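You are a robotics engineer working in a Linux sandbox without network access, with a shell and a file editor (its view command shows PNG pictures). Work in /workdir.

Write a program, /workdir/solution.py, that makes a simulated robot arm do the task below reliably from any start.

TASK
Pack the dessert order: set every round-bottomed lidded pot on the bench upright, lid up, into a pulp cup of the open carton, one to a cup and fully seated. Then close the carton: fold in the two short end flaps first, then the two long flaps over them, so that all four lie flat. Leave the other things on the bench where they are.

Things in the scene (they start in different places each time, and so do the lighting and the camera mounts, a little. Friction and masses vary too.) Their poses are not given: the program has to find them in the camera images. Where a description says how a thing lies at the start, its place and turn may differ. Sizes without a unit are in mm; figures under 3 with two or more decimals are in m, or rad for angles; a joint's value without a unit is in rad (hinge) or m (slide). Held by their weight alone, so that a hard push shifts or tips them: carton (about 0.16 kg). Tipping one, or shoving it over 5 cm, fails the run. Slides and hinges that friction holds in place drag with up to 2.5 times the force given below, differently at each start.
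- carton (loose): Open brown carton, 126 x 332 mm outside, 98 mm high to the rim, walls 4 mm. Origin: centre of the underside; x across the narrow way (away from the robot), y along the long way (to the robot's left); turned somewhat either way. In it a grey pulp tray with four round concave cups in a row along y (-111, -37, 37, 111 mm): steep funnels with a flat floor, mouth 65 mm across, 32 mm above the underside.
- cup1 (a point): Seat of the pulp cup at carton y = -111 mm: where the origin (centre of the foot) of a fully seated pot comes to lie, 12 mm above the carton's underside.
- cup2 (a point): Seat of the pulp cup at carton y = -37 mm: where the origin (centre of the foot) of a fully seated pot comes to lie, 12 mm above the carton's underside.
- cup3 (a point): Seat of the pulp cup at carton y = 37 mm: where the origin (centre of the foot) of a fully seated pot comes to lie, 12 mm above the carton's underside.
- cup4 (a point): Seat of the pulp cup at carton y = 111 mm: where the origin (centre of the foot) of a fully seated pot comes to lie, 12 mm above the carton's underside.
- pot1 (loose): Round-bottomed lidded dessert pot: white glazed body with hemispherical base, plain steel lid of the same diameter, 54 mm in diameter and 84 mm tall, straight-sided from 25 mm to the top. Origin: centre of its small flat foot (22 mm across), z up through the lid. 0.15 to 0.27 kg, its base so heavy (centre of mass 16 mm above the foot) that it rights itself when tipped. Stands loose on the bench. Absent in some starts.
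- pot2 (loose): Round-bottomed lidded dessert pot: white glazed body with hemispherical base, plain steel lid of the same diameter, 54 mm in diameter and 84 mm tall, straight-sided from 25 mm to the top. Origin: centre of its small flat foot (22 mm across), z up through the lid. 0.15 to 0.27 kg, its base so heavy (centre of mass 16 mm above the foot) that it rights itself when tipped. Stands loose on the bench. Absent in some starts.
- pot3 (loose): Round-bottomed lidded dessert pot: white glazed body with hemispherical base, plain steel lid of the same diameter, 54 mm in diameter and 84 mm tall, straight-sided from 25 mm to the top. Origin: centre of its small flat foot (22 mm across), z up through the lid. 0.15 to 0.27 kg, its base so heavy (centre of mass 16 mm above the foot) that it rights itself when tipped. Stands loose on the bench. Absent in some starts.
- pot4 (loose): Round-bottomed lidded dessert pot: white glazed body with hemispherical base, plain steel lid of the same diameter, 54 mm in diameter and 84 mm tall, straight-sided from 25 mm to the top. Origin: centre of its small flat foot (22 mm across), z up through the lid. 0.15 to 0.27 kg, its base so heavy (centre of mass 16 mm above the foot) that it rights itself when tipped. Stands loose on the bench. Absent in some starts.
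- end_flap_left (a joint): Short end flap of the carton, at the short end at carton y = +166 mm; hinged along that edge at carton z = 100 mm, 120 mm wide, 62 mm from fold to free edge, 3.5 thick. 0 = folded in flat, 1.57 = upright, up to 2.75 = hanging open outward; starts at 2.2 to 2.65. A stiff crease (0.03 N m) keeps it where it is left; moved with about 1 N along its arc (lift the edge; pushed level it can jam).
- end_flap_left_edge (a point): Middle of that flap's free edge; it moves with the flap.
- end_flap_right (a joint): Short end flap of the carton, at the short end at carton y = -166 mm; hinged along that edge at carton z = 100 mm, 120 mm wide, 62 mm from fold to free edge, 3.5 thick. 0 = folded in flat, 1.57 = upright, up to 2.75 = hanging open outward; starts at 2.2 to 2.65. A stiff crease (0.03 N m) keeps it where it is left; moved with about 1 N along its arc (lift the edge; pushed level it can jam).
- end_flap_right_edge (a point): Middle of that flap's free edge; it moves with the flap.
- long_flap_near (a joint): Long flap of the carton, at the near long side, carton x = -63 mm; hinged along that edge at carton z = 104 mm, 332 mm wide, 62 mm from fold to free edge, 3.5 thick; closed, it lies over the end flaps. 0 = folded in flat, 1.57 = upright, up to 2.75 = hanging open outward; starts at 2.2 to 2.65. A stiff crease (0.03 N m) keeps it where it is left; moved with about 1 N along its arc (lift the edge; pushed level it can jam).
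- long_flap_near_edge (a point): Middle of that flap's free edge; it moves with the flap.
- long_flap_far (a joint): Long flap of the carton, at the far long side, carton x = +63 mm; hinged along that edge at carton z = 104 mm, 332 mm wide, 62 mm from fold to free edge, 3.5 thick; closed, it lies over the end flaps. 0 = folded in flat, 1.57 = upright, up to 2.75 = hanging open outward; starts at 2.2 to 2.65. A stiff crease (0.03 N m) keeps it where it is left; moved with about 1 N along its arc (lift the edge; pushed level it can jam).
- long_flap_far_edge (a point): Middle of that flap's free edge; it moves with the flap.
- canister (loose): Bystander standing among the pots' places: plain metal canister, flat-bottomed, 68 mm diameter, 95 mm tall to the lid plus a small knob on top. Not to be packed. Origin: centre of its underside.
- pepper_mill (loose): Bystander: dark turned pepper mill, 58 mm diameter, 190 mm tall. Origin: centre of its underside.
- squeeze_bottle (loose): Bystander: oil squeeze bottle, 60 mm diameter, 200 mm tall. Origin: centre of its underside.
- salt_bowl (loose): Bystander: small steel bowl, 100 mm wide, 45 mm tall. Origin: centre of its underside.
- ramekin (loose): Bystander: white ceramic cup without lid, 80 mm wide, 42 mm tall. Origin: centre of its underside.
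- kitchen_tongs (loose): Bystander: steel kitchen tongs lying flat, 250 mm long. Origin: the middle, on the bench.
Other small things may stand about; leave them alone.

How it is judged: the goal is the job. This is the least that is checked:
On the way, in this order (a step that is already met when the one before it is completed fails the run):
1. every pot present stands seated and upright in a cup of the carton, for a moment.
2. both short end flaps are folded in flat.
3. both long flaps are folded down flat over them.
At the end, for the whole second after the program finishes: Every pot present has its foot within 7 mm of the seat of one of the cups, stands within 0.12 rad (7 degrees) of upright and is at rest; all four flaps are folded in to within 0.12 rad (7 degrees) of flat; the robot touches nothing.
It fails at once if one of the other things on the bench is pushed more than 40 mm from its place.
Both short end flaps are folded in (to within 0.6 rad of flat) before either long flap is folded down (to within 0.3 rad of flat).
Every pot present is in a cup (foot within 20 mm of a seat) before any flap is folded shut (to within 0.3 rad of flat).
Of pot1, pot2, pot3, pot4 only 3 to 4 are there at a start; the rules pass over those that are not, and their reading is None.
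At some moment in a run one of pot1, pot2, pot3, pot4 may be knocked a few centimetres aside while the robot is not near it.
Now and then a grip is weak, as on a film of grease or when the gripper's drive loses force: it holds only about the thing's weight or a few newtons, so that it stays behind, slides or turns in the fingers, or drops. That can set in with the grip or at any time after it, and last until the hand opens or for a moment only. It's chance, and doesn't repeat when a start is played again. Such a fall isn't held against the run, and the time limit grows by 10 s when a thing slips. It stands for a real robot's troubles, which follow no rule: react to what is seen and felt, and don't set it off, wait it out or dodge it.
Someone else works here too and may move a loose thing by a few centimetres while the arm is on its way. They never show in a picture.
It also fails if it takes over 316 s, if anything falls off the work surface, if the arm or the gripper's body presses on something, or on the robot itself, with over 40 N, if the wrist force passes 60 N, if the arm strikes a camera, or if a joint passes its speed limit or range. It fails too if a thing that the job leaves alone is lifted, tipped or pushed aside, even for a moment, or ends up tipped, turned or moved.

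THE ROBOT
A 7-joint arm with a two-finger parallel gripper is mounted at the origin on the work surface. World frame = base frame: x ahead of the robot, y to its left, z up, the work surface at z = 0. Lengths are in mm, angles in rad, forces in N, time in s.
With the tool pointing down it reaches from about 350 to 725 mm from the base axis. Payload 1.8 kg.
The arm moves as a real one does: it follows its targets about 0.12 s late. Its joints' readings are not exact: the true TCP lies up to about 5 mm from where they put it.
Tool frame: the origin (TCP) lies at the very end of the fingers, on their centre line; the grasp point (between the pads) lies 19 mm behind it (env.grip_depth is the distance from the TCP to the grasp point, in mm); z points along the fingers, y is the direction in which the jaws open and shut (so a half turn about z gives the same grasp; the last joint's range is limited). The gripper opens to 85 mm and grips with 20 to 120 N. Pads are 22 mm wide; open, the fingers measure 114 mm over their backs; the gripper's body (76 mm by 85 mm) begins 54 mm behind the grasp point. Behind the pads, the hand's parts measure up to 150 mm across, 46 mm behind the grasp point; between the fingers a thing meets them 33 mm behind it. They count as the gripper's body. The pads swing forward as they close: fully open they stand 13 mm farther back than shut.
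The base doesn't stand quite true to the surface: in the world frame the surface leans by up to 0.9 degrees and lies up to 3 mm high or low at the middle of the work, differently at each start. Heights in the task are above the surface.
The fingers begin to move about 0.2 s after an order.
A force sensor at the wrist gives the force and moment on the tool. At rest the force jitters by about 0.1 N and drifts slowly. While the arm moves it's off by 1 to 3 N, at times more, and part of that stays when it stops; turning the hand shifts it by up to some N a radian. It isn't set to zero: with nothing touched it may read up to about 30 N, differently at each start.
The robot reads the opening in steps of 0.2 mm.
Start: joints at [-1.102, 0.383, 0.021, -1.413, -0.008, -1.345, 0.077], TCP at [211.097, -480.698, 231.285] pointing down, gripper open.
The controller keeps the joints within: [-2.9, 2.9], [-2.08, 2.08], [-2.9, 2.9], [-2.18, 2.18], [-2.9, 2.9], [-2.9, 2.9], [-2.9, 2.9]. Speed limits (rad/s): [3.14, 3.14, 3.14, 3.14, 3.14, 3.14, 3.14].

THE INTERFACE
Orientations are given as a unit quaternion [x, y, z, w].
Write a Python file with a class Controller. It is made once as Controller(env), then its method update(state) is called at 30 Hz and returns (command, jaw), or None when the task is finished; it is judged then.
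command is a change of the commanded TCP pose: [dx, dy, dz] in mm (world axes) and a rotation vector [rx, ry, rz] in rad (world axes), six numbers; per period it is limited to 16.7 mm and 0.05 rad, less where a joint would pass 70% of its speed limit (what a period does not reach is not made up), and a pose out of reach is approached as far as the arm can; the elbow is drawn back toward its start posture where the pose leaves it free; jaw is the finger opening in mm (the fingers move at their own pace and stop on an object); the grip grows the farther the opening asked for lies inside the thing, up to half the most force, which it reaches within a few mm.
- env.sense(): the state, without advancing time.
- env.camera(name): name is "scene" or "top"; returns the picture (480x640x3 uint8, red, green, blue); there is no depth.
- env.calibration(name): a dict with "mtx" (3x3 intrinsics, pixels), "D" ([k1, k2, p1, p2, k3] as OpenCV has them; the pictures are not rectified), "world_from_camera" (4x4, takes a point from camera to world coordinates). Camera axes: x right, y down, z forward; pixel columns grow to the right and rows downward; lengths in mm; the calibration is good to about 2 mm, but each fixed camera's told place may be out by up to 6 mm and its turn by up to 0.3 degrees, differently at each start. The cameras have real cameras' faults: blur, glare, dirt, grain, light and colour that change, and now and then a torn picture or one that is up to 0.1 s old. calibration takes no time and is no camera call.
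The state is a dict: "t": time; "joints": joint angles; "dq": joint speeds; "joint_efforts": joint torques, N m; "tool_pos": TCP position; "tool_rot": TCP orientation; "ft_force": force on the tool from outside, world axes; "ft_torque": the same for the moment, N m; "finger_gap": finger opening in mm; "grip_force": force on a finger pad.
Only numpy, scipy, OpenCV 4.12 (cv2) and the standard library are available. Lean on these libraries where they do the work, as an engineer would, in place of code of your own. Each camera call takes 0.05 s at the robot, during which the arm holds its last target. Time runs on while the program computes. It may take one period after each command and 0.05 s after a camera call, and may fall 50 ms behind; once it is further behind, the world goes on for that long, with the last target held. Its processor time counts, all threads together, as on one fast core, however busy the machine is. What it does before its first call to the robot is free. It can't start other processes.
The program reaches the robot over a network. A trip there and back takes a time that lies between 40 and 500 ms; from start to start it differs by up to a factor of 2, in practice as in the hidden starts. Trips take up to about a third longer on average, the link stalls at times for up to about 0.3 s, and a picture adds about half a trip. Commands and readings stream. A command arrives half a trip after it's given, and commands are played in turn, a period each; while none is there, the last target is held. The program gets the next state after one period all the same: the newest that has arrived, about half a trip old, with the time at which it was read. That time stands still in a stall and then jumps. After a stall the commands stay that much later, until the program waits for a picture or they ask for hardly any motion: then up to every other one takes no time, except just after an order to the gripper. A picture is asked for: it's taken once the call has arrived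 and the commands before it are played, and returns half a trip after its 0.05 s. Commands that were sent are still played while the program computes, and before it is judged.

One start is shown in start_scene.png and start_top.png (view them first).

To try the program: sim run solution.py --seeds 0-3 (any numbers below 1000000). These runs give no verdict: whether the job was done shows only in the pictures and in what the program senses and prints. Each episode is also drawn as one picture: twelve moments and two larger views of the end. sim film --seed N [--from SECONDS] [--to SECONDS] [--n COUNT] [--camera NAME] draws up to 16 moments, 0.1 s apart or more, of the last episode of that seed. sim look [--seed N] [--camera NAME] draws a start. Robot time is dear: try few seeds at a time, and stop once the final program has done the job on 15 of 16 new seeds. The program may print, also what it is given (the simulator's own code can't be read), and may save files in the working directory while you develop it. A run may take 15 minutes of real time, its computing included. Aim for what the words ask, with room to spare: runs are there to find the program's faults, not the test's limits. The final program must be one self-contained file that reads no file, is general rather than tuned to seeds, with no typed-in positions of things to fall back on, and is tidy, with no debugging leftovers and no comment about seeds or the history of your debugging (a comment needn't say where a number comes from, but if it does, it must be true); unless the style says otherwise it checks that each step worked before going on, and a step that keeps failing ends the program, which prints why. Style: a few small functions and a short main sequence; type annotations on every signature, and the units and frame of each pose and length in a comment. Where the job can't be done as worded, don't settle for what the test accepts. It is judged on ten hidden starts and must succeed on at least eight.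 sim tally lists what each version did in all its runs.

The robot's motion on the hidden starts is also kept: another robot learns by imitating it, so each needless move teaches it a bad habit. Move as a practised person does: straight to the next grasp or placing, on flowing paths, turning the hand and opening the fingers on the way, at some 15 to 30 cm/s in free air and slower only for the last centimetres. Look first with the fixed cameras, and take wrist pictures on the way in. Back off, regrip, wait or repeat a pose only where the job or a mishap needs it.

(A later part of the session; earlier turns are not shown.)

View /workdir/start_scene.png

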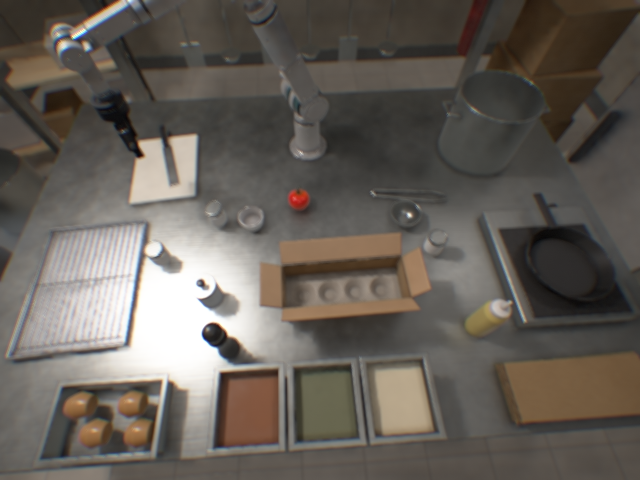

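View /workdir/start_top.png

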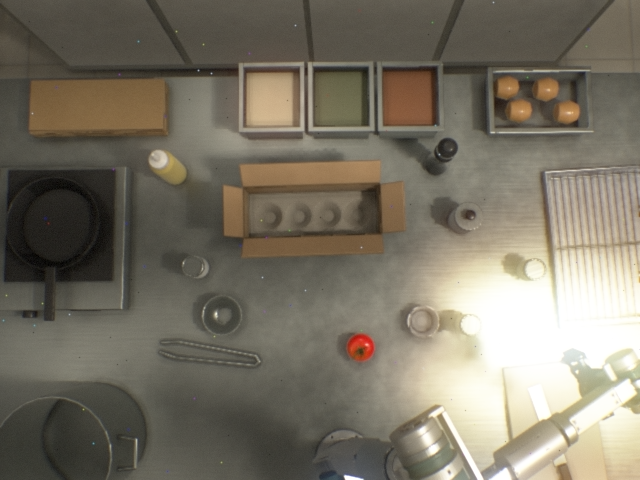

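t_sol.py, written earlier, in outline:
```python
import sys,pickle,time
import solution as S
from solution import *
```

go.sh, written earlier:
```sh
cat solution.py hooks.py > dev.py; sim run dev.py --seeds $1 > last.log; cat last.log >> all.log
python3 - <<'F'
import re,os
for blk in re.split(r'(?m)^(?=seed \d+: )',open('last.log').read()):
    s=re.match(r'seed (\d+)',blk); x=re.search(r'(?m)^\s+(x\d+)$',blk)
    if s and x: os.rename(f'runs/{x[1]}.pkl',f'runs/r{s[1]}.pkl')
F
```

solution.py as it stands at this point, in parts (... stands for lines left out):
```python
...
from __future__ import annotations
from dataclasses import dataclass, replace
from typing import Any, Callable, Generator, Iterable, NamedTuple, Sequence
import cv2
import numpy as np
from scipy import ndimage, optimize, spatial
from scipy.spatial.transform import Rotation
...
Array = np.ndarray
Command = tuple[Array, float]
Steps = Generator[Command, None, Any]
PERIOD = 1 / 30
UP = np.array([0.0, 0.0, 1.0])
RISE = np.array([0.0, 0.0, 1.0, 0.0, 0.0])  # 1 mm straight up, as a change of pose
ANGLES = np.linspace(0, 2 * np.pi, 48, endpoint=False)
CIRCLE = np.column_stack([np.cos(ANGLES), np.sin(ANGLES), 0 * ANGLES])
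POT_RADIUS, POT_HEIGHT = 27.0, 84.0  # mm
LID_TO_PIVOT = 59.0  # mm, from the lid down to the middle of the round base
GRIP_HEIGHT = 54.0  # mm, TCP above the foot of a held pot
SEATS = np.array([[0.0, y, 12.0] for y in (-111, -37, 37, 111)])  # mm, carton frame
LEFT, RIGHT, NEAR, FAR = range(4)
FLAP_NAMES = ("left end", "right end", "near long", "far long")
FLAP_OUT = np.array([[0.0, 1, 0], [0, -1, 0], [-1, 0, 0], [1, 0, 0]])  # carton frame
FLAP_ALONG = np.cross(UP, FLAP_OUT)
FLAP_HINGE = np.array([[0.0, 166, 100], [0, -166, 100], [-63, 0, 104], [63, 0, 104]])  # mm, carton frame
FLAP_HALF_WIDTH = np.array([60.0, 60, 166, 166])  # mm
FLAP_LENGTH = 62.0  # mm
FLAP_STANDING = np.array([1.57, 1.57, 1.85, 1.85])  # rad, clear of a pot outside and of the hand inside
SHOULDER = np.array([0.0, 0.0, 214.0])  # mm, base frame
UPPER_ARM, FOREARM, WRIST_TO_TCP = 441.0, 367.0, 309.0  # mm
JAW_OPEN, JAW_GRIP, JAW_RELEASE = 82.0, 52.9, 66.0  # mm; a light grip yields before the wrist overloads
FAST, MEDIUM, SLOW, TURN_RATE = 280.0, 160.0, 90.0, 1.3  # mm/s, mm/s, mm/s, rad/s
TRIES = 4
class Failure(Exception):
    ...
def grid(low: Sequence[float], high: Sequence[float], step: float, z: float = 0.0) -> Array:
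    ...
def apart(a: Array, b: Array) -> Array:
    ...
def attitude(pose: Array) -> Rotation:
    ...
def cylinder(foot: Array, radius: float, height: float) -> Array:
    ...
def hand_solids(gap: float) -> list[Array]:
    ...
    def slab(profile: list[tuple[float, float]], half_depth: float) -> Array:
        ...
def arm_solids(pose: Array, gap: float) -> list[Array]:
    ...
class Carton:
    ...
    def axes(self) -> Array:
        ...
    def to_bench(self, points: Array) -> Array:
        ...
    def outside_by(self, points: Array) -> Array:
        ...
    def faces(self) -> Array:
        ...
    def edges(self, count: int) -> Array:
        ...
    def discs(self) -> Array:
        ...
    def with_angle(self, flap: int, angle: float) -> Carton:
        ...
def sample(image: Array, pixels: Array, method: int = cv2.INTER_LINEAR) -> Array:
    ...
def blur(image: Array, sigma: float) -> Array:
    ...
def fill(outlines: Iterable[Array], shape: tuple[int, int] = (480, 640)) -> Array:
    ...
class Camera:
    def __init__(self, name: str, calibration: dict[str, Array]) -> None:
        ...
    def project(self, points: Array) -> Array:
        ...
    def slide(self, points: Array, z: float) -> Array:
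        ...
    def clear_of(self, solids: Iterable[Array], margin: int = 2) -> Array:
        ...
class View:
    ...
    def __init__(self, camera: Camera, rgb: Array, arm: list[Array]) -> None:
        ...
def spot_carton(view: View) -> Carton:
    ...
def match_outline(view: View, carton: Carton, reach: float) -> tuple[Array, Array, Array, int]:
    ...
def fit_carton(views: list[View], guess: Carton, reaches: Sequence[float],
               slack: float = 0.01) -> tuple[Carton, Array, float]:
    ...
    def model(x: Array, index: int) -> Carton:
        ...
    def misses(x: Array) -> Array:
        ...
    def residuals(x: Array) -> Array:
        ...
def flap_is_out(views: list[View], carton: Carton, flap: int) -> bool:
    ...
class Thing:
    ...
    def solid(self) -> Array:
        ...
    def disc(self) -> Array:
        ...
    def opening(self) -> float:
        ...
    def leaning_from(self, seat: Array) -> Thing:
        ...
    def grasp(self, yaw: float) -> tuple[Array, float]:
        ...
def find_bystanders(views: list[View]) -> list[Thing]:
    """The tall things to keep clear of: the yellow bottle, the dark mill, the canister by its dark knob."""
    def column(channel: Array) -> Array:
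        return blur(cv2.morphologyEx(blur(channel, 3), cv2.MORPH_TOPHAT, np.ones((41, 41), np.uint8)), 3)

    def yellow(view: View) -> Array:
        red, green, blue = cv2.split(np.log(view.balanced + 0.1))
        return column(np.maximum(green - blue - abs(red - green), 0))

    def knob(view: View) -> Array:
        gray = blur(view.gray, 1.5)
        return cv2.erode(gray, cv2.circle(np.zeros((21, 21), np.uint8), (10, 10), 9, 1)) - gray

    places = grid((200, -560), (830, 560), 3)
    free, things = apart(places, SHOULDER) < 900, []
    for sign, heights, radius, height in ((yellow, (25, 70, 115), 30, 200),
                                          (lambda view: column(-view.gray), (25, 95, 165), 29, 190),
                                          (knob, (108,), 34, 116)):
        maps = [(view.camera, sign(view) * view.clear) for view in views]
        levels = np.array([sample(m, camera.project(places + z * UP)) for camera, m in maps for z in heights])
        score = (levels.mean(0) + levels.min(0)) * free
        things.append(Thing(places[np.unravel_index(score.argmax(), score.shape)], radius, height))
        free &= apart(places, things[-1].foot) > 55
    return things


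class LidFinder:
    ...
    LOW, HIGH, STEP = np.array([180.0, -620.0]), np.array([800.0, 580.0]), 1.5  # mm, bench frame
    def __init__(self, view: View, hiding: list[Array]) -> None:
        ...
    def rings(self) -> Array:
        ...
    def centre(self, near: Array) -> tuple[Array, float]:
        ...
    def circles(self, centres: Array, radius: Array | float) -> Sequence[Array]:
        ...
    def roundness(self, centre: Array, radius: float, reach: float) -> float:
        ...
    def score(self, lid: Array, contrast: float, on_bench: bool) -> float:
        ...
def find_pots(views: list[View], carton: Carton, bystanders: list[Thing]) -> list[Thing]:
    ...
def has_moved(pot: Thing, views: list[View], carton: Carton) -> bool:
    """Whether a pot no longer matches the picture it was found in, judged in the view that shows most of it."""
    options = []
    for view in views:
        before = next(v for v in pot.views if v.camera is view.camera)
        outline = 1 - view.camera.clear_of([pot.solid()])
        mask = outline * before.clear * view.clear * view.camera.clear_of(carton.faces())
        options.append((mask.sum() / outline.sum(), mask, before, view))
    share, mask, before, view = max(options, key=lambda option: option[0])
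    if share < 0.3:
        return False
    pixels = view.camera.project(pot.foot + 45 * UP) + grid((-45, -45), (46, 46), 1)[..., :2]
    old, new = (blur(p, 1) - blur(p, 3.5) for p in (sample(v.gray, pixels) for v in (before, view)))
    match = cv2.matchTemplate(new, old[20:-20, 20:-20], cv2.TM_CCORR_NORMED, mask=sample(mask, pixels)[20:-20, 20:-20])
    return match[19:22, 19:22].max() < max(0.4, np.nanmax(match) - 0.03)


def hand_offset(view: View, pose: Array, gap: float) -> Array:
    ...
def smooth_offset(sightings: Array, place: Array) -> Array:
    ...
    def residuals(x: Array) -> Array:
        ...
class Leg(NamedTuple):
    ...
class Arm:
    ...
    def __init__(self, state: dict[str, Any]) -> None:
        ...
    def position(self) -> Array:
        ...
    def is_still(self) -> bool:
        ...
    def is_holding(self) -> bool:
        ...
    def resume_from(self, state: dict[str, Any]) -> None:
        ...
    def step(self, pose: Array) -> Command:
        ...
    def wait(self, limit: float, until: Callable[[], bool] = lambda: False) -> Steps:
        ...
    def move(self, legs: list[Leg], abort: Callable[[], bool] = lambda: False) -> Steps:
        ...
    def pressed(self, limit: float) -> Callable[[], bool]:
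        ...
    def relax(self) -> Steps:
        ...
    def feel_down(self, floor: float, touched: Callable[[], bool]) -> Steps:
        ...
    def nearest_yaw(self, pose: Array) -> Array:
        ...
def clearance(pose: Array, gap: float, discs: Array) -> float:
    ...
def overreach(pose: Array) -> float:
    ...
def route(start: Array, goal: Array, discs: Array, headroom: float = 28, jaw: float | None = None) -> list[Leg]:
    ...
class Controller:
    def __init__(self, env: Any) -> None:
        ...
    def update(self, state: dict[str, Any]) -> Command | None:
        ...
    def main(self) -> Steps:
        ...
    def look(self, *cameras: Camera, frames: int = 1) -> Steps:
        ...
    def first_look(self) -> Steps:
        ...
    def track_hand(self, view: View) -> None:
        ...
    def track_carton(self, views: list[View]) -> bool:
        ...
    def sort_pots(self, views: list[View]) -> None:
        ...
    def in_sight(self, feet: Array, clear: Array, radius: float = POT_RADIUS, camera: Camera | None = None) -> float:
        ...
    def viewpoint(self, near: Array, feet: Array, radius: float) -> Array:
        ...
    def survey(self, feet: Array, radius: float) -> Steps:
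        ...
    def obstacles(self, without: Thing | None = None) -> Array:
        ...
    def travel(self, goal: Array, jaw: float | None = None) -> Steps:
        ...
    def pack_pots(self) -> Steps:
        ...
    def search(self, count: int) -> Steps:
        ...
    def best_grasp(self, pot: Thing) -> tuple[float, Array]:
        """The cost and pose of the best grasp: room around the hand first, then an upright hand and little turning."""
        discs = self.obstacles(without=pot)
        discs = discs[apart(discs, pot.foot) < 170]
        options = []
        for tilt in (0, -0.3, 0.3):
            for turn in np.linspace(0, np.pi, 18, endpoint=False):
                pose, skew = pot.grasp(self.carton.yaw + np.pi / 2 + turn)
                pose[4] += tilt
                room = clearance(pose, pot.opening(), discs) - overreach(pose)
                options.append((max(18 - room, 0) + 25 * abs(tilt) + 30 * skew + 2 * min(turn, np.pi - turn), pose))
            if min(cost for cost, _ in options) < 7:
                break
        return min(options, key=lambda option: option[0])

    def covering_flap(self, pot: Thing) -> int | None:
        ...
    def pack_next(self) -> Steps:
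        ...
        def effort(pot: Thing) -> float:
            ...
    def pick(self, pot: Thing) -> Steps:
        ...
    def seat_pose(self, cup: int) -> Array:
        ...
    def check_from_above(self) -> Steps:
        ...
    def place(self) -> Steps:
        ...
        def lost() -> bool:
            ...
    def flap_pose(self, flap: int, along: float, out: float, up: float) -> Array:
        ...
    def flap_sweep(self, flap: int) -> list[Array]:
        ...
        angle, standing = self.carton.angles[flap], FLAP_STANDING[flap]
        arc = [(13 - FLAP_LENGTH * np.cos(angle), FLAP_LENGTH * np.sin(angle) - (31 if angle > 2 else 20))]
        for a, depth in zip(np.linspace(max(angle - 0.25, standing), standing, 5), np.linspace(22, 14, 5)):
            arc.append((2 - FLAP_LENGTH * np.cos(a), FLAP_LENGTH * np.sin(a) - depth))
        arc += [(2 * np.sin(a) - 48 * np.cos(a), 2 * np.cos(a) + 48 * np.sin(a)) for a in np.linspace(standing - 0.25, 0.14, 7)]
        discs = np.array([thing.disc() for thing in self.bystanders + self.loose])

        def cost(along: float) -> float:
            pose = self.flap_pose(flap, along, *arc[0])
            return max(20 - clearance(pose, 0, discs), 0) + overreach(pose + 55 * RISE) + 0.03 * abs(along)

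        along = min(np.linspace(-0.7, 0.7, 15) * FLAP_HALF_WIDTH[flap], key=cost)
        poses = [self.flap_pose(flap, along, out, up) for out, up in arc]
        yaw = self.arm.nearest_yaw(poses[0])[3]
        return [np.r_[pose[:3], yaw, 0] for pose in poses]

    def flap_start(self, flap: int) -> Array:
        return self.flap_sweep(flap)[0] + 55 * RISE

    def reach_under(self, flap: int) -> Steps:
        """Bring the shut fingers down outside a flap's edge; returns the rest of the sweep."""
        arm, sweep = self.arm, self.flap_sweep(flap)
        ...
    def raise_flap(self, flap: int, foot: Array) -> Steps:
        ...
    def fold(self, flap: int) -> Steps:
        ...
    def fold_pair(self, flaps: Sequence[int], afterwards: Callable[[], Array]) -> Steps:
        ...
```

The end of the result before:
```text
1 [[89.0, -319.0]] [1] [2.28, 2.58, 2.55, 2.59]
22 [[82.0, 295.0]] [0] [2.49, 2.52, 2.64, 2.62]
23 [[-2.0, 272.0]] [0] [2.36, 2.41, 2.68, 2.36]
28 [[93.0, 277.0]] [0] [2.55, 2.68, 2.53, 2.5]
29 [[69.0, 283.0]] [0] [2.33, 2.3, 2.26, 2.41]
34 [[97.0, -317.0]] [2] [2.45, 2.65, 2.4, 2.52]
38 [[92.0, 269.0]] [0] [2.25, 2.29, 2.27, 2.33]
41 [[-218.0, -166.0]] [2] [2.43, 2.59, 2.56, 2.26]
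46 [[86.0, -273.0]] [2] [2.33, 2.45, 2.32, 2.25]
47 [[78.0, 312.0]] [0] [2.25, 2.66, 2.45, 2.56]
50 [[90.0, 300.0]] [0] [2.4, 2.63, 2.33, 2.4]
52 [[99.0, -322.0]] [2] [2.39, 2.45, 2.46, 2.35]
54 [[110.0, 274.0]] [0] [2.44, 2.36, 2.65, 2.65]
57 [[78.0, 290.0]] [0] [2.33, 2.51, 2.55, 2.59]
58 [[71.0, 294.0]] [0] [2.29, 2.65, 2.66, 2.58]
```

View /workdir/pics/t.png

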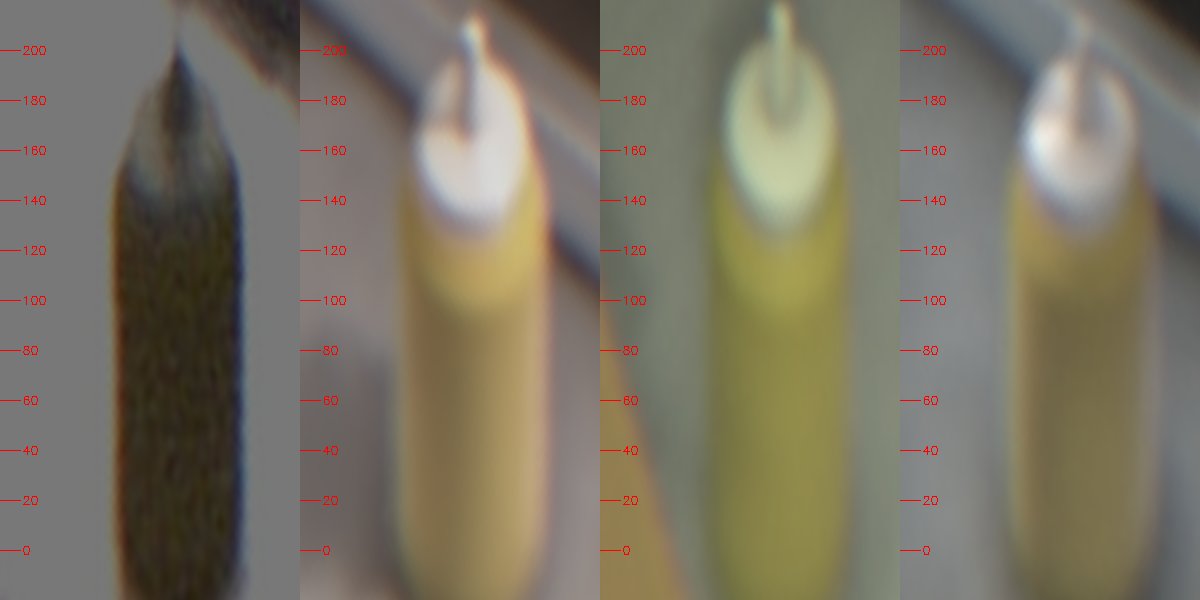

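```bash
cd /workdir && cat > ed.py <<'F'
s=open('solution.py').read()
def rep(a,b):
    global s
    assert s.count(a)==1,(s.count(a),a)
    s=s.replace(a,b)
rep('''    for sign, heights, radius, height in ((yellow, (25, 70, 115), 30, 200),
                                          (lambda view: column(-view.gray), (25, 95, 165), 29, 190),
                                          (knob, (108,), 34, 116)):
''','''    kinds = ((yellow, (25, 70, 115), [(30, 168), (10, 203)]),  # its sign, where that shows, and [radius, height]s
             (lambda view: column(-view.gray), (25, 95, 165), [(29, 190)]),
             (knob, (108,), [(34, 116)]))
    for sign, heights, parts in kinds:
''')
rep("things.append(Thing(places[np.unravel_index(score.argmax(), score.shape)], radius, height))","things += [Thing(places[np.unravel_index(score.argmax(), score.shape)], *part) for part in parts]")
a=s.index("        def cost(along: float)"); b=s.index("    def flap_start")
s=s[:a]+'''        options = []
        for turn in (0, -0.5, 0.5, -1, 1):
            for along in np.linspace(-0.8, 0.8, 17) * FLAP_HALF_WIDTH[flap]:
                pose = self.flap_pose(flap, along, *arc[0]) + [0, 0, 0, turn, 0]
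                cost = max(15 - clearance(pose, 0, discs), 0) + overreach(pose + 55 * RISE)
                options.append((cost + 0.03 * abs(along) + 3 * abs(turn), along, self.arm.nearest_yaw(pose)[3]))
            if min(options)[0] < 3:
                break
        _, along, yaw = min(options)
        return [np.r_[self.flap_pose(flap, along, out, up)[:3], yaw, 0] for out, up in arc]

'''+s[b:]
open('solution.py','w').write(s)
F
python3 ed.py; OMP_NUM_THREADS=1 python3 - <<'F'
from t_sol import *
np.set_printoptions(precision=2)
class E:
    def __init__(s,d): s.d=d
    def sense(s): return dict(tool_pos=np.array([550,0,200.]),tool_rot=Rotation.from_euler('xyz',[np.pi,0,1.57]).as_quat())
    def calibration(s,c): return s.d['cal_'+c]
for s in (22,23,29,38,57,58,46,44):
    d,views,c,share,by,pots,T=start(s)
    C=Controller(E(d)); C.carton=c; C.bystanders=by
    discs=np.array([t.disc() for t in by]); t=time.time()
    p=C.flap_sweep(0)[0]; t=time.time()-t
    print(s,len(pots),(p[:3]-c.pos)@c.axes().T,round(p[3]-c.yaw,2),round(clearance(p,0,discs)),round(t*1000))
    if s==23:
        C.carton=c.with_angle(0,2.65); p=C.flap_sweep(0)[0]; print(s,(p[:3]-c.pos)@c.axes().T,round(p[3]-c.yaw,2),round(clearance(p,0,discs)))
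F
bash go.sh 7,9,23,36; cat last.log
```

```text
22 4 [-12.   239.36 106.52] 1.57 18 3
23 3 [-48.   234.21 112.47] 0.57 9 14
23 [-48.   244.66  98.27] 0.57 3
29 4 [-30.   232.57 114.07] 1.57 18 3
38 4 [-12.   229.03 117.17] 1.57 17 3
57 4 [-12.   232.66 113.99] 1.57 17 3
58 3 [ -6.   230.86 115.63] 1.57 16 3
46 3 [  0.   232.69 113.97] 1.57 47 3
44 3 [ -0.   241.47 103.57] 1.57 73 3
seed 7: ran (69.88 s, 1.14 s of it while the program computed)
  peaks (forces smoothed over 0.04 s; joint_speed as a share of its limit): {'wrist_N': 15.96, 'joint_speed': 0.4}; upsets: ['pot2 knocked at 32.5 s']
  printed:
    0.0 hand [ 217.2 -475.6   -1.8   -5.9] bias [-1.7 -5.8]
    0.0 pots [[443.0, -276.0, 0.0], [536.0, -188.0, 0.0], [337.0, -300.0, 0.0], [350.0, 344.0, 0.0]] set() off []
    0.0 pick [ 337.  -300.5    0. ] [0. 0.] cost 0.0 [1.66, 0.0]
    2.6 hand [ 332.1 -299.8    1.7   -2.2] bias [-0.1 -2.9]
    7.3 hand [512.1 106.2  -0.8  -2.9] bias [-0.7 -2.8]
    7.3 carton True [-0.2 -0.2] dyaw 0.002 [2.51, 2.45, 2.54, 2.24]
    9.7 placed True z 71.3 tilt 0.0
    9.7 pick [ 443.  -276.5    0. ] [0. 0.] cost 0.0 [1.66, 0.0]
    12.3 hand [ 444.4 -273.4    1.5   -2.8] bias [ 0.8 -3. ]
    16.9 hand [503.3 179.2  -0.6  -1.7] bias [-0.5 -2.1]
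    16.9 carton True [ 0.1 -0.4] dyaw 0.002 [2.52, 2.45, 2.54, 2.24]
    19.3 placed True z 71.4 tilt 0.0
    19.3 pick [ 536.  -187.5    0. ] [0. 0.] cost 0.0 [1.66, 0.0]
    21.6 hand [ 536.6 -184.1    0.3   -2.8] bias [ 0.5 -2.7]
    26.0 hand [497.6 251.8  -1.7  -0.7] bias [-1.1 -1.5]
    26.0 carton True [ 0.6 -0. ] dyaw -0.001 [2.52, 2.44, 2.56, 2.21]
    28.4 placed True z 70.6 tilt 0.0
    28.4 Raising the near long flap to get at a pot.
    33.7 carton True [-1.3 -0.2] dyaw -0.003 [2.54, 2.45, 1.86, 2.23]
    33.7 pots [[348.0, 344.0, 0.0]] {0, 1, 2} off [3.6, 1.4, 2.0]
    33.7 carton True [-0.1  0. ] dyaw 0.000 [2.55, 2.45, 1.86, 2.23]
    33.7 pots [[348.0, 344.0, 0.0]] {0, 1, 2} off [3.6, 1.4, 2.3]
    33.7 pick [348.5 344.5   0. ] [0. 0.] cost 3.1 [3.23, 0.0]
    36.7 hand [389.7 345.7  -1.1  -0.8] bias [-1.4 -1.1]
    41.9 hand [492.1 325.8  -2.1   0.2] bias [-1.3 -0.7]
    41.9 carton True [1.3 0.2] dyaw -0.004 [2.55, 2.46, 1.9, 2.19]
    45.5 placed True z 66.8 tilt 0.0
    47.1 carton True [0.8 0.2] dyaw -0.007 [2.54, 2.45, 1.88, 2.21]
    47.1 pots [] {0, 1, 2, 3} off [3.2, 1.4, 2.0, 2.0]
    51.3 fold 0 True z 104.1
    56.3 fold 1 True z 101.3
    58.6 carton True [ 1.3 -1.5] dyaw 0.004 [0.0, -0.0, 1.88, 2.19]
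    62.7 fold 2 True z 106.7
    66.8 fold 3 True z 106.9
    67.8 carton True [-0.6  0.3] dyaw 0.004 [0.0, -0.0, 0.0, 0.0]
    67.8 Packed 4 pots and closed the carton.
    x350696
seed 9: ran (68.86 s, 1.49 s of it while the program computed)
  peaks (forces smoothed over 0.04 s; joint_speed as a share of its limit): {'wrist_N': 13.46, 'joint_speed': 0.52}; upsets: ['pot1 was moved 22 mm at 2.3 s', 'pot4 knocked at 40.5 s']
  printed:
    0.0 hand [ 213.2 -478.7    4.    -1.6] bias [ 3.9 -1.6]
    0.0 pots [[393.0, 405.0, 0.0], [404.0, -311.0, 0.0], [528.0, -328.0, 0.0], [652.0, -249.0, 0.0]] set() off []
    0.0 pick [ 404.5 -311.     0. ] [0. 0.] cost 0.3 [1.42, 0.0]
    2.5 hand [ 397.5 -312.3    9.7   -3.3] bias [ 4.8 -2.6]
    2.5   moved? [ 527.5 -327.5    0. ] True 0.16 0.64
    2.5 A pot has moved; looking again.
    4.0 carton True [0.1 0.1] dyaw -0.000 [2.49, 2.48, 2.36, 2.3]
    4.0 pots [[393.0, 406.0, 0.0], [404.0, -311.0, 0.0], [510.0, -338.0, 0.0], [650.0, -248.0, 0.0]] set() off []
    4.0 carton True [-0.  -0.1] dyaw -0.000 [2.49, 2.48, 2.36, 2.3]
    4.0 pots [[393.0, 405.0, 0.0], [405.0, -310.0, 0.0], [510.0, -338.0, 0.0], [649.0, -248.0, 0.0]] set() off []
    4.0 pick [ 405. -310.    0.] [0. 0.] cost 0.3 [1.42, 0.0]
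    6.1 hand [ 398.2 -310.1   10.    -0.7] bias [ 9.5 -1.6]
    9.6 hand [ 519.5 -151.6    8.1   -0.9] bias [ 8.8 -1. ]
    9.6 carton True [0.4 0.4] dyaw 0.000 [2.5, 2.49, 2.36, 2.29]
    12.4 placed True z 62.3 tilt 0.0
    12.4 pick [ 510.5 -338.     0. ] [0. 0.] cost 0.0 [1.25, 0.0]
    14.0 hand [ 502.4 -335.9    5.7   -4.6] bias [ 7.2 -2.1]
    17.9 hand [544.8 -83.4   6.5   1.4] bias [ 7.  -0.6]
    17.9 carton True [-0.  0.] dyaw 0.000 [2.49, 2.5, 2.37, 2.3]
    20.6 placed True z 63.3 tilt 0.0
    20.6 Raising the far long flap to get at a pot.
    25.2 carton True [-0.7 -0.6] dyaw -0.001 [2.5, 2.46, 2.36, 1.86]
    25.2 pots [[393.0, 405.0, 0.0], [650.0, -251.0, 0.0]] {0, 1} off [1.0]
    25.2 carton True [-0.1 -0.1] dyaw -0.000 [2.5, 2.45, 2.36, 1.86]
    25.2 pots [[393.0, 405.0, 0.0], [650.0, -250.0, 0.0]] {0, 1} off [0.0]
    25.2 pick [ 650. -250.    0.] [0. 0.] cost 2.4 [2.47, 0.0]
    27.9 hand [ 643.1 -249.3    6.9   -1.4] bias [ 7.  -1.4]
    32.4 hand [567.4 -12.6   7.7  -0.7] bias [ 7.3 -0.6]
    32.4 carton True [0.7 0.4] dyaw 0.001 [2.51, 2.48, 2.36, 1.85]
    35.0 placed True z 64.9 tilt 0.0
    35.0 pick [393. 405.   0.] [0. 0.] cost 0.0 [1.25, 0.0]
    38.6 hand [385.5 404.7   9.7   5.3] bias [8.5 2.6]
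    42.9 hand [590.   55.9   7.9   7.5] bias [8.2 0.4]
    42.9 carton True [-0.7  0.8] dyaw -0.017 [2.5, 2.48, 2.38, 1.84]
    45.4 placed True z 64.3 tilt 0.0
    46.7 carton True [-1.6  0.2] dyaw 0.003 [2.49, 2.46, 2.35, 1.84]
    46.7 pots [] {0, 1, 2, 3} off [1.7, 1.0, 5.1, 2.0]
    50.8 fold 0 True z 96.4
    55.6 fold 1 True z 99.0
    57.6 carton True [0.1 0.4] dyaw -0.003 [-0.0, -0.0, 2.35, 1.86]
    62.0 fold 2 True z 102.2
    66.0 fold 3 True z 101.5
    67.0 carton True [-0.6 -0.1] dyaw 0.004 [0.0, -0.0, -0.0, -0.0]
    67.0 Packed 4 pots and closed the carton.
    x390850
seed 23: ran (63.33 s, 1.12 s of it while the program computed)
  peaks (forces smoothed over 0.04 s; joint_speed as a share of its limit): {'wrist_N': 14.59, 'joint_speed': 0.59}; upsets: ['pot1 was moved 27 mm at 1.7 s', 'pot4 knocked at 34.0 s']
  printed:
    0.0 hand [ 217.4 -477.1   -4.    -8.3] bias [-3.9 -8.2]
    0.0 pots [[482.0, -336.0, 0.0], [470.0, 300.0, 0.0], [389.0, -266.0, 0.0]] set() off []
    0.0 pick [ 481.5 -335.5    0. ] [0. 0.] cost 1.4 [3.63, 0.0]
    2.7 hand [ 477.8 -332.     0.5   -8.2] bias [-0.2 -8.1]
    2.7   moved? [ 481.5 -335.5    0. ] True -0.02 0.93
    2.7 A pot has moved; looking again.
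    3.9 carton True [ 0. -0.] dyaw 0.000 [2.36, 2.4, 2.68, 2.37]
    3.9 pots [[500.0, -320.0, 0.0], [469.0, 300.0, 0.0], [388.0, -268.0, 0.0]] set() off []
    3.9 carton True [-0.1 -0. ] dyaw -0.000 [2.36, 2.4, 2.68, 2.37]
    3.9 pots [[500.0, -320.0, 0.0], [469.0, 300.0, 0.0], [389.0, -268.0, 0.0]] set() off []
    3.9 pick [ 500.5 -319.5    0. ] [0. 0.] cost 0.0 [1.19, 0.0]
    6.3 hand [ 500.2 -313.6   -1.    -8.1] bias [-1.  -8.1]
    10.5 hand [534.3   5.6   2.6  -8. ] bias [ 1.1 -7.6]
    10.5 carton True [ 0.2 -0. ] dyaw -0.001 [2.35, 2.42, 2.7, 2.36]
    14.0 placed True z 62.5 tilt 0.0
    14.0 pick [ 389.  -267.5    0. ] [0. 0.] cost 0.3 [1.37, 0.0]
    16.1 hand [ 388.8 -259.3   -2.6   -7.6] bias [-1.2 -7.8]
    20.5 hand [561.8  72.    3.1  -8.4] bias [ 2.2 -7.8]
    20.5 carton True [-0.  0.] dyaw 0.000 [2.35, 2.42, 2.69, 2.36]
    23.6 placed True z 63.0 tilt 0.0
    23.6 pick [469. 300.   0.] [0. 0.] cost 7.3 [2.76, 0.0]
    26.0 hand [466.9 308.    2.1  -2.7] bias [ 2.5 -4.8]
    30.6 hand [614.9 207.7   1.7  -2.7] bias [ 2.6 -4.7]
    30.6 carton True [ 1.2 -0.3] dyaw -0.004 [2.35, 2.43, 2.73, 2.32]
    33.1 placed True z 65.0 tilt 0.0
    35.9 carton True [-2.1 -0.7] dyaw 0.003 [2.36, 2.41, 2.69, 2.36]
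    35.9 pots [] {0, 1, 3} off [1.4, 2.9, 2.3]
    41.4 fold 0 True z 99.9
    47.0 fold 1 True z 102.2
    49.2 carton True [-0.4 -0.5] dyaw 0.001 [0.0, -0.0, 2.68, 2.37]
    54.0 fold 2 True z 105.2
    60.3 fold 3 True z 105.4
    61.3 carton True [1.5 0.2] dyaw -0.006 [0.0, 0.0, -0.0, -0.0]
    61.3 Packed 3 pots and closed the carton.
    x379211
seed 36: ran (63.13 s, 1.12 s of it while the program computed)
  peaks (forces smoothed over 0.04 s; joint_speed as a share of its limit): {'wrist_N': 13.92, 'joint_speed': 0.54}; upsets: ['pot2 knocked at 57.3 s']
  printed:
    0.0 hand [ 214.1 -479.6   -4.    -8.3] bias [-3.9 -8.1]
    0.0 pots [[434.0, 310.0, 0.0], [542.0, -218.0, 0.0], [478.0, -396.0, 0.0]] set() off []
    0.0 pick [ 477.5 -396.     0. ] [0. 0.] cost 0.7 [1.74, 0.0]
    2.5 hand [ 477.3 -389.8   -1.7   -7.4] bias [-2.4 -7.5]
    6.3 hand [566.4 -92.2  -1.1  -1.3] bias [-1.4 -5.2]
    6.3 carton True [-0.1 -0.3] dyaw 0.002 [2.55, 2.37, 2.4, 2.47]
    8.9 placed True z 63.5 tilt 0.0
    8.9 Raising the right end flap to get at a pot.
    13.4 carton True [ 8.3 37.7] dyaw 0.002 [2.54, 1.63, 2.43, 2.47]
    13.4 pots [[434.0, 310.0, 0.0], [544.0, -218.0, 0.0]] {0} off [1.4]
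    13.4 carton True [-0.3  0.1] dyaw -0.002 [2.53, 1.65, 2.43, 2.48]
    13.4 pots [[434.0, 310.0, 0.0], [543.0, -218.0, 0.0]] {0} off [2.2]
    13.4 pick [ 543.  -218.5    0. ] [0. 0.] cost 0.0 [1.39, 0.0]
    15.8 hand [ 544.3 -214.2   -0.7   -6. ] bias [-1.3 -6. ]
    19.4 hand [585.7  20.9  -0.6  -3.9] bias [-0.9 -4.1]
    19.4 carton True [-1.7 -0.4] dyaw -0.004 [2.55, 1.74, 2.38, 2.48]
    22.0 placed True z 63.8 tilt 0.0
    22.0 pick [433.5 310.5   0. ] [0. 0.] cost 0.0 [1.39, 0.0]
    24.1 hand [435.3 314.3  -0.9  -1.2] bias [-1.4 -1.6]
    28.0 hand [610.4 158.9  -0.7  -1.5] bias [-0.4 -2.6]
    28.0 carton True [ 0.4 -1.9] dyaw -0.005 [2.55, 1.8, 2.4, 2.46]
    31.0 placed True z 63.5 tilt 0.0
    32.7 carton True [0.9 1.6] dyaw 0.009 [2.56, 1.95, 2.41, 2.48]
    32.7 pots [] {0, 1, 3} off [2.0, 1.0, 0.0]
    36.9 fold 0 True z 98.7
    42.4 fold 1 True z 93.3
    44.7 carton True [0.4 0.1] dyaw -0.001 [0.0, 2.1, 2.42, 2.47]
    49.6 fold 1 True z 100.1
    51.7 carton True [ 5.6 29.6] dyaw 0.004 [0.0, -0.0, 2.41, 2.47]
    56.0 fold 2 True z 103.6
    60.4 fold 3 True z 103.0
    61.2 carton True [-1.9  0.3] dyaw 0.000 [0.0, 0.0, -0.0, -0.0]
    61.2 Packed 3 pots and closed the carton.
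    x408676
seed 7 drawn, picture: /workdir/pics/film_79_7.png
seed 9 drawn, picture: /workdir/pics/film_79_9.png
seed 23 drawn, picture: /workdir/pics/film_79_23.png
seed 36 drawn, picture: /workdir/pics/film_79_36.png
4 run
```

```bash
cd /workdir && cat > t_fl.py <<'F'
import pickle,sys,numpy as np
from solution import *
np.set_printoptions(precision=1,suppress=True,linewidth=200)
R=pickle.load(open(f'runs/r{sys.argv[1]}.pkl','rb')); f=int(sys.argv[2]); a,b=map(float,sys.argv[3:5]); k=int(sys.argv[5])
c=Carton(*[L for L in R['looks'] if L['t']>a][0]['carton']); print(c)
A=np.array([FLAP_ALONG[f],FLAP_OUT[f],UP])@c.axes(); h=c.to_bench(FLAP_HINGE[f]); ls=[l for l in R['log'] if a<=l['t']<=b]; f0=np.mean([l['ft_force'] for l in ls[:6]],0)
for l in ls[::k]: print('%.2f'%l['t'],'cmd',A@(l['pose'][:3]-h)-[0,11,0],'act',A@(l['tool_pos']+l['bias']-h)-[0,11,0],'F',A@(l['ft_force']-f0),'gap %.0f'%l['finger_gap'])
F
python3 t_fl.py 36 1 10.4 13.2 3; python3 t_fl.py 36 1 39 42.4 3;  python3 t_fl.py 36 1 46.2 49.6 3; sim film --seed 36 --from 10.8 --to 12.8 --n 9 --camera scene; sim film --seed 36 --from 39.8 --to 42.6 --n 9 --camera scene
```

```text
Carton(pos=array([583.3,  12.5,   0. ]), yaw=np.float64(-0.17900815070983203), angles=array([2.5, 1.6, 2.4, 2.5]))
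10.42 cmd [-0.  57.6 29.1] act [ 2.3 51.4 66.9] F [-0.   0.6  0.9] gap 0
10.51 cmd [ 0.  57.6 17.8] act [ 3.3 49.5 56.9] F [-0.4  0.1 -0.3] gap 0
10.60 cmd [ 0.  57.6 12.8] act [ 1.6 50.6 43.4] F [-0.3 -0.4  0. ] gap 0
10.72 cmd [ 0.  57.6 12.1] act [ 0.4 51.9 26.5] F [-0.5  0.  -0.4] gap 0
10.81 cmd [-0.  56.9 12.7] act [-0.1 53.2 17.1] F [-0.5 -0.6 -1.4] gap 0
10.92 cmd [-0.  53.9 15.1] act [-0.2 53.6 12.3] F [-0.5 -0.1 -2. ] gap 0
11.01 cmd [-0.  48.2 19.7] act [-0.2 53.7 11.6] F [-1.   0.4 -1. ] gap 0
11.11 cmd [-0.  41.3 25.3] act [-0.3 54.1 11.7] F [-0.5  1.  -0.7] gap 0
11.21 cmd [ 0.  34.2 30.9] act [-0.8 48.8 13.1] F [-1.9 -0.3 -0.8] gap 0
11.31 cmd [-0.  27.  36.2] act [-2.  43.7 18. ] F [-0.4  0.3 -3.1] gap 0
11.42 cmd [ 0.  19.3 40.9] act [-2.4 36.2 24.4] F [-2.1  2.  -1.4] gap 0
11.52 cmd [-0.  11.5 44.6] act [-1.5 27.3 30.9] F [ 0.7  0.3 -2.5] gap 0
11.61 cmd [-0.   5.4 46.9] act [-0.9 20.2 36.3] F [ 1.3 -0.2 -2.1] gap 0
11.71 cmd [ 0.   2.5 47.8] act [-0.5 12.  40.9] F [ 1.2  0.3 -1.9] gap 0
11.81 cmd [-0.  2. 48.] act [-0.3  4.1 44.4] F [-0.5 -0.3 -0.5] gap 0
11.91 cmd [-0.   2.6 49.5] act [-0.1 -0.1 46.3] F [-0.2  0.6 -0.1] gap 0
11.95 cmd [ 0.   5.3 55.8] act [-0.2 -0.9 46.6] F [-0.8  0.9 -1. ] gap 0
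12.11 cmd [-0.  10.2 67.2] act [-0.5 -3.7 47.5] F [-0.6 -0.1 -2. ] gap 0
12.22 cmd [-0.  14.6 77.6] act [-0.9 -4.6 48.2] F [-0.6 -0.1 -1.6] gap 0
12.32 cmd [-0.  16.6 82.2] act [-0.8 -4.4 52.1] F [-1.5  0.8 -2.3] gap 0
12.42 cmd [-0.  16.9 83. ] act [-0.3 -0.5 61.6] F [-1.8  0.5 -0.9] gap 0
12.51 cmd [ 0.9 15.6 84.4] act [ 0.   7.6 72. ] F [-0.4 -0.5 -1.5] gap 0
12.60 cmd [ 6.2  8.  88.4] act [-0.5 15.3 78.9] F [-0.9  2.2 -0.9] gap 0
12.72 cmd [17.7 -8.6 93.3] act [-0.3 13.9 81.6] F [-0.6 -0.4 -1.5] gap 0
12.82 cmd [ 31.7 -28.8  97. ] act [ 0.7 12.  84. ] F [-1.6  0.9 -1.3] gap 0
12.91 cmd [ 41.5 -43.   99.1] act [ 5.5  9.  89.9] F [-1.3  0.4 -0.6] gap 0
13.01 cmd [ 45.2 -48.2  99.9] act [15.7 -3.4 94.9] F [-0.5  0.1 -0.5] gap 0
13.11 cmd [ 45.6 -48.8 100. ] act [ 29.7 -26.4  98.3] F [-1.5  1.5 -0.7] gap 0
13.20 cmd [ 45.6 -48.8 100. ] act [ 40.6 -50.1  99.7] F [-0.2 -1.4 -0.7] gap 0
Carton(pos=array([591. ,  49.6,   0. ]), yaw=np.float64(-0.17880293928572555), angles=array([0. , 0. , 2.4, 2.5]))
39.02 cmd [ 0.  35.2 37.6] act [ 1.1 34.6 43.3] F [-0.2  0.1  0.2] gap -0
39.12 cmd [ 0.  31.3 37.9] act [ 1.  38.6 39.5] F [-0.   0.6 -0.7] gap -0
39.22 cmd [ 0.  24.  38.5] act [ 1.  38.6 39.1] F [ 0.4 -0.2  0.7] gap -0
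39.32 cmd [ 0.  15.5 39.9] act [ 1.  38.9 38.7] F [0.3 0.2 0.1] gap -0
39.42 cmd [ 0.   7.7 42.9] act [ 0.7 37.  38.7] F [1.5 0.2 0.5] gap -0
39.52 cmd [-0.   0.1 45.8] act [ 0.2 29.7 38.5] F [2.2 2.1 0.9] gap -0
39.56 cmd [-0.  -8.1 46.4] act [-0.  21.6 38.3] F [ 1.4  0.5 -4.5] gap -0
39.56 cmd [  0.  -16.6  44.3] act [-0.  21.6 38.3] F [ 1.4  0.5 -4.5] gap -0
39.82 cmd [ -0.  -24.6  40.4] act [-2.1 -6.1 42.6] F [-0.3 -1.1 -2.6] gap 0
39.92 cmd [ -0.  -31.7  35.1] act [-2.5 -2.2 43.4] F [-0.3 -0.  -2.6] gap 0
40.02 cmd [ -0.  -37.7  28.6] act [-1.6 -6.5 44.6] F [ 1.  -0.6 -2.6] gap 0
40.12 cmd [ -0.  -42.3  21.1] act [ -0.7 -14.4  44.7] F [ 0.6  0.4 -2.2] gap 0
40.22 cmd [  0.  -45.4  14.2] act [  1.9 -21.6  44.5] F [-0.7 -0.9 -2.3] gap 0
40.32 cmd [  0.  -46.9  10. ] act [  1.8 -29.9  40.9] F [-0.5 -1.7 -2.7] gap 0
40.42 cmd [  0.  -47.2   8.7] act [  1.2 -37.6  33.6] F [ 0.9 -1.6 -2.1] gap 0
40.52 cmd [  0.  -47.2   8.7] act [  0.6 -44.9  24.7] F [-0.5 -2.3 -1.4] gap 0
40.62 cmd [  0.  -47.2   8.7] act [  0.3 -47.9  17.4] F [-1.2 -1.5 -3.9] gap 0
40.72 cmd [  0.  -47.2   8. ] act [  0.2 -48.3  11.9] F [-0.1 -1.  -1.5] gap 0
40.82 cmd [  0.  -47.2   5.9] act [  0.1 -48.5   9.3] F [ 0.7 -1.7 -1.8] gap 0
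40.92 cmd [  0.  -47.2   4.8] act [  0.3 -48.3   8.8] F [ 0.4 -1.  -2.1] gap 0
41.02 cmd [  0.  -47.2   3.9] act [  0.4 -48.2   7.9] F [ 0.5 -0.9 -2.2] gap 0
41.12 cmd [  0.  -47.2   1.9] act [  0.2 -48.4   5.8] F [ 0.5 -1.1 -2.6] gap 0
41.22 cmd [  0.  -47.2   0.6] act [  0.1 -48.5   4.6] F [ 0.2 -1.4 -2. ] gap 0
41.32 cmd [  0.  -47.2  -0.8] act [  0.2 -48.6   3.2] F [-0.1 -0.6 -2.3] gap 0
41.42 cmd [  0.  -47.2  -2.8] act [  0.1 -48.7   1.2] F [ 0.3 -1.3 -2. ] gap 0
41.52 cmd [  0.  -47.2  -4. ] act [  0.2 -48.6   0. ] F [ 0.  -0.4 -2. ] gap 0
41.54 cmd [  0.  -47.2  -4.3] act [  0.2 -48.6  -0.3] F [ 0.6 -0.6 -2.1] gap 0
41.54 cmd [  0.  -47.2  -4.3] act [  0.2 -48.6  -0.3] F [ 0.6 -0.6 -2.1] gap 0
41.83 cmd [  0.  -47.2  -5.7] act [  0.1 -48.6  -3.6] F [ 0.2 -1.1 -2.3] gap 0
41.92 cmd [  0.  -47.2  -7.8] act [  0.2 -48.6  -3.9] F [ 0.7 -1.2 -2.2] gap 0
42.02 cmd [  0.  -47.2  -8.4] act [  0.1 -48.7  -4.4] F [ 0.3 -1.2 -2.5] gap 0
42.12 cmd [  0.  -47.2  -9.4] act [  0.3 -48.2  -5.4] F [ 0.1 -1.5 -2.2] gap 0
42.22 cmd [  0.  -47.2  -9.9] act [  1.1 -46.5  -5.9] F [ 0.1 -0.5  3. ] gap 0
42.31 cmd [  0.  -47.2 -10.3] act [  1.7 -44.1  -6.3] F [ 0.6 -0.2  4.4] gap -0
Carton(pos=array([591.5,  49.6,   0. ]), yaw=np.float64(-0.1801823740010679), angles=array([0. , 0. , 2.4, 2.5]))
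46.23 cmd [-19.3  12.3  81.5] act [-43.2 -29.2  80.8] F [-0.9 -1.  -0.9] gap 0
46.32 cmd [-9.2 29.1 80.1] act [-33.  -12.4  80.9] F [ 0.2 -0.2  0.7] gap 0
46.42 cmd [-2.6 40.1 73.6] act [-21.    7.5  80.9] F [-0.3  0.1  0.1] gap 0
46.52 cmd [-0.2 44.  61. ] act [-11.7  24.7  79.7] F [0.  0.8 1.6] gap 0
46.61 cmd [-0.  44.4 45.5] act [-4.3 42.6 75.3] F [ 0.6 -0.4  0.5] gap 0
46.72 cmd [-0.  44.4 32.1] act [-0.5 51.1 65.2] F [ 0.2 -0.1  0.5] gap 0
46.83 cmd [-0.  44.4 24.6] act [ 4.3 46.3 50.6] F [ 1.4 -1.1  0.5] gap 0
46.91 cmd [-0.  44.4 22.6] act [ 4.  44.9 39.1] F [ 0.1 -3.   0.3] gap 0
47.02 cmd [ 0.  44.  22.7] act [ 3.6 49.5 29.4] F [ 2.8 -0.8  1.2] gap 0
47.12 cmd [-0.  41.7 24.1] act [ 0.  52.4 24.1] F [ 0.1 -0.3  0.2] gap 0
47.23 cmd [ 0.  36.3 27.3] act [-0.3 51.2 23.6] F [-0.3 -0.   1.8] gap -0
47.32 cmd [ 0.  28.9 31.8] act [-0.1 50.5 23.7] F [0.8 1.8 1.2] gap 0
47.42 cmd [-0.  21.3 36.5] act [-1.2 44.4 23.6] F [-0.2  2.3  1.2] gap 0
47.52 cmd [-0.  13.6 41.2] act [-2.1 31.  25.8] F [-0.2  0.1  0.2] gap 0
47.62 cmd [ 0.   5.8 45.1] act [-1.4 18.7 31.3] F [ 0.6 -0.9 -1.5] gap 0
47.73 cmd [-0.  -2.6 46.7] act [-0.8 12.2 37.8] F [-0.5 -0.4 -0.7] gap 0
47.82 cmd [ -0.  -11.3  45.9] act [-0.2  6.4 42.5] F [ 0.1 -0.1  0.5] gap 0
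47.92 cmd [ -0.  -19.6  43. ] act [ 0.6  0.7 45.9] F [-1.2 -0.1  1.5] gap -0
48.02 cmd [ -0.  -27.3  38.6] act [ 1.5 -3.3 47.3] F [0.5 2.9 5.2] gap -0
48.11 cmd [  0.  -34.   32.8] act [  1.8 -14.6  46.5] F [0.  0.8 2.5] gap 0
48.22 cmd [ -0.  -39.6  25.9] act [  2.6 -29.6  43.7] F [ 1.5 -0.6  2.7] gap 0
48.33 cmd [  0.  -43.7  18.4] act [  2.2 -34.3  36.9] F [-0.3 -0.5  2.2] gap 0
48.42 cmd [ -0.  -46.1  12.2] act [  2.3 -35.8  30.1] F [1.  1.2 2.7] gap 0
48.52 cmd [  0.  -47.1   9.2] act [  1.8 -41.4  21.4] F [ 0.9 -1.5  3.4] gap 0
48.62 cmd [ -0.  -47.2   8.7] act [  1.3 -47.8  14.6] F [ 2.3 -1.7  5.4] gap 0
48.73 cmd [ -0.  -47.2   7.3] act [  1.3 -52.1  10.1] F [ 0.8 -0.2  4.5] gap 0
48.82 cmd [ -0.  -47.2   5.2] act [  1.2 -53.1   8.4] F [ 0.7 -1.5  4.2] gap -0
48.92 cmd [ -0.  -47.2   3.2] act [  1.2 -53.6   7.2] F [ 0.3 -2.2  4.2] gap -0
48.92 cmd [ -0.  -47.2   3.2] act [  1.2 -53.6   7.2] F [ 0.3 -2.2  4.2] gap -0
49.12 cmd [ -0.  -47.2   2.5] act [  0.9 -54.7   4. ] F [ 2.  -3.1  4.7] gap -0
49.23 cmd [ -0.  -47.2   0.4] act [  0.6 -53.9   3.4] F [ 1.8 -3.5  4.9] gap -0
49.32 cmd [ -0.  -47.2  -1.1] act [  0.2 -52.    2.9] F [ 0.7 -4.4  4.4] gap -0
49.42 cmd [ -0.  -47.2  -1.6] act [ -0.  -49.    2.4] F [ 0.6 -3.3  4.6] gap -0
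49.52 cmd [ -0.  -47.2  -2.5] act [  0.  -49.2   1.5] F [ 0.6 -5.3  6.9] gap -0
picture: /workdir/pics/part_4_36.png
picture: /workdir/pics/part_5_36.png
```

View /workdir/pics/part_4_36.png

View /workdir/pics/part_5_36.png

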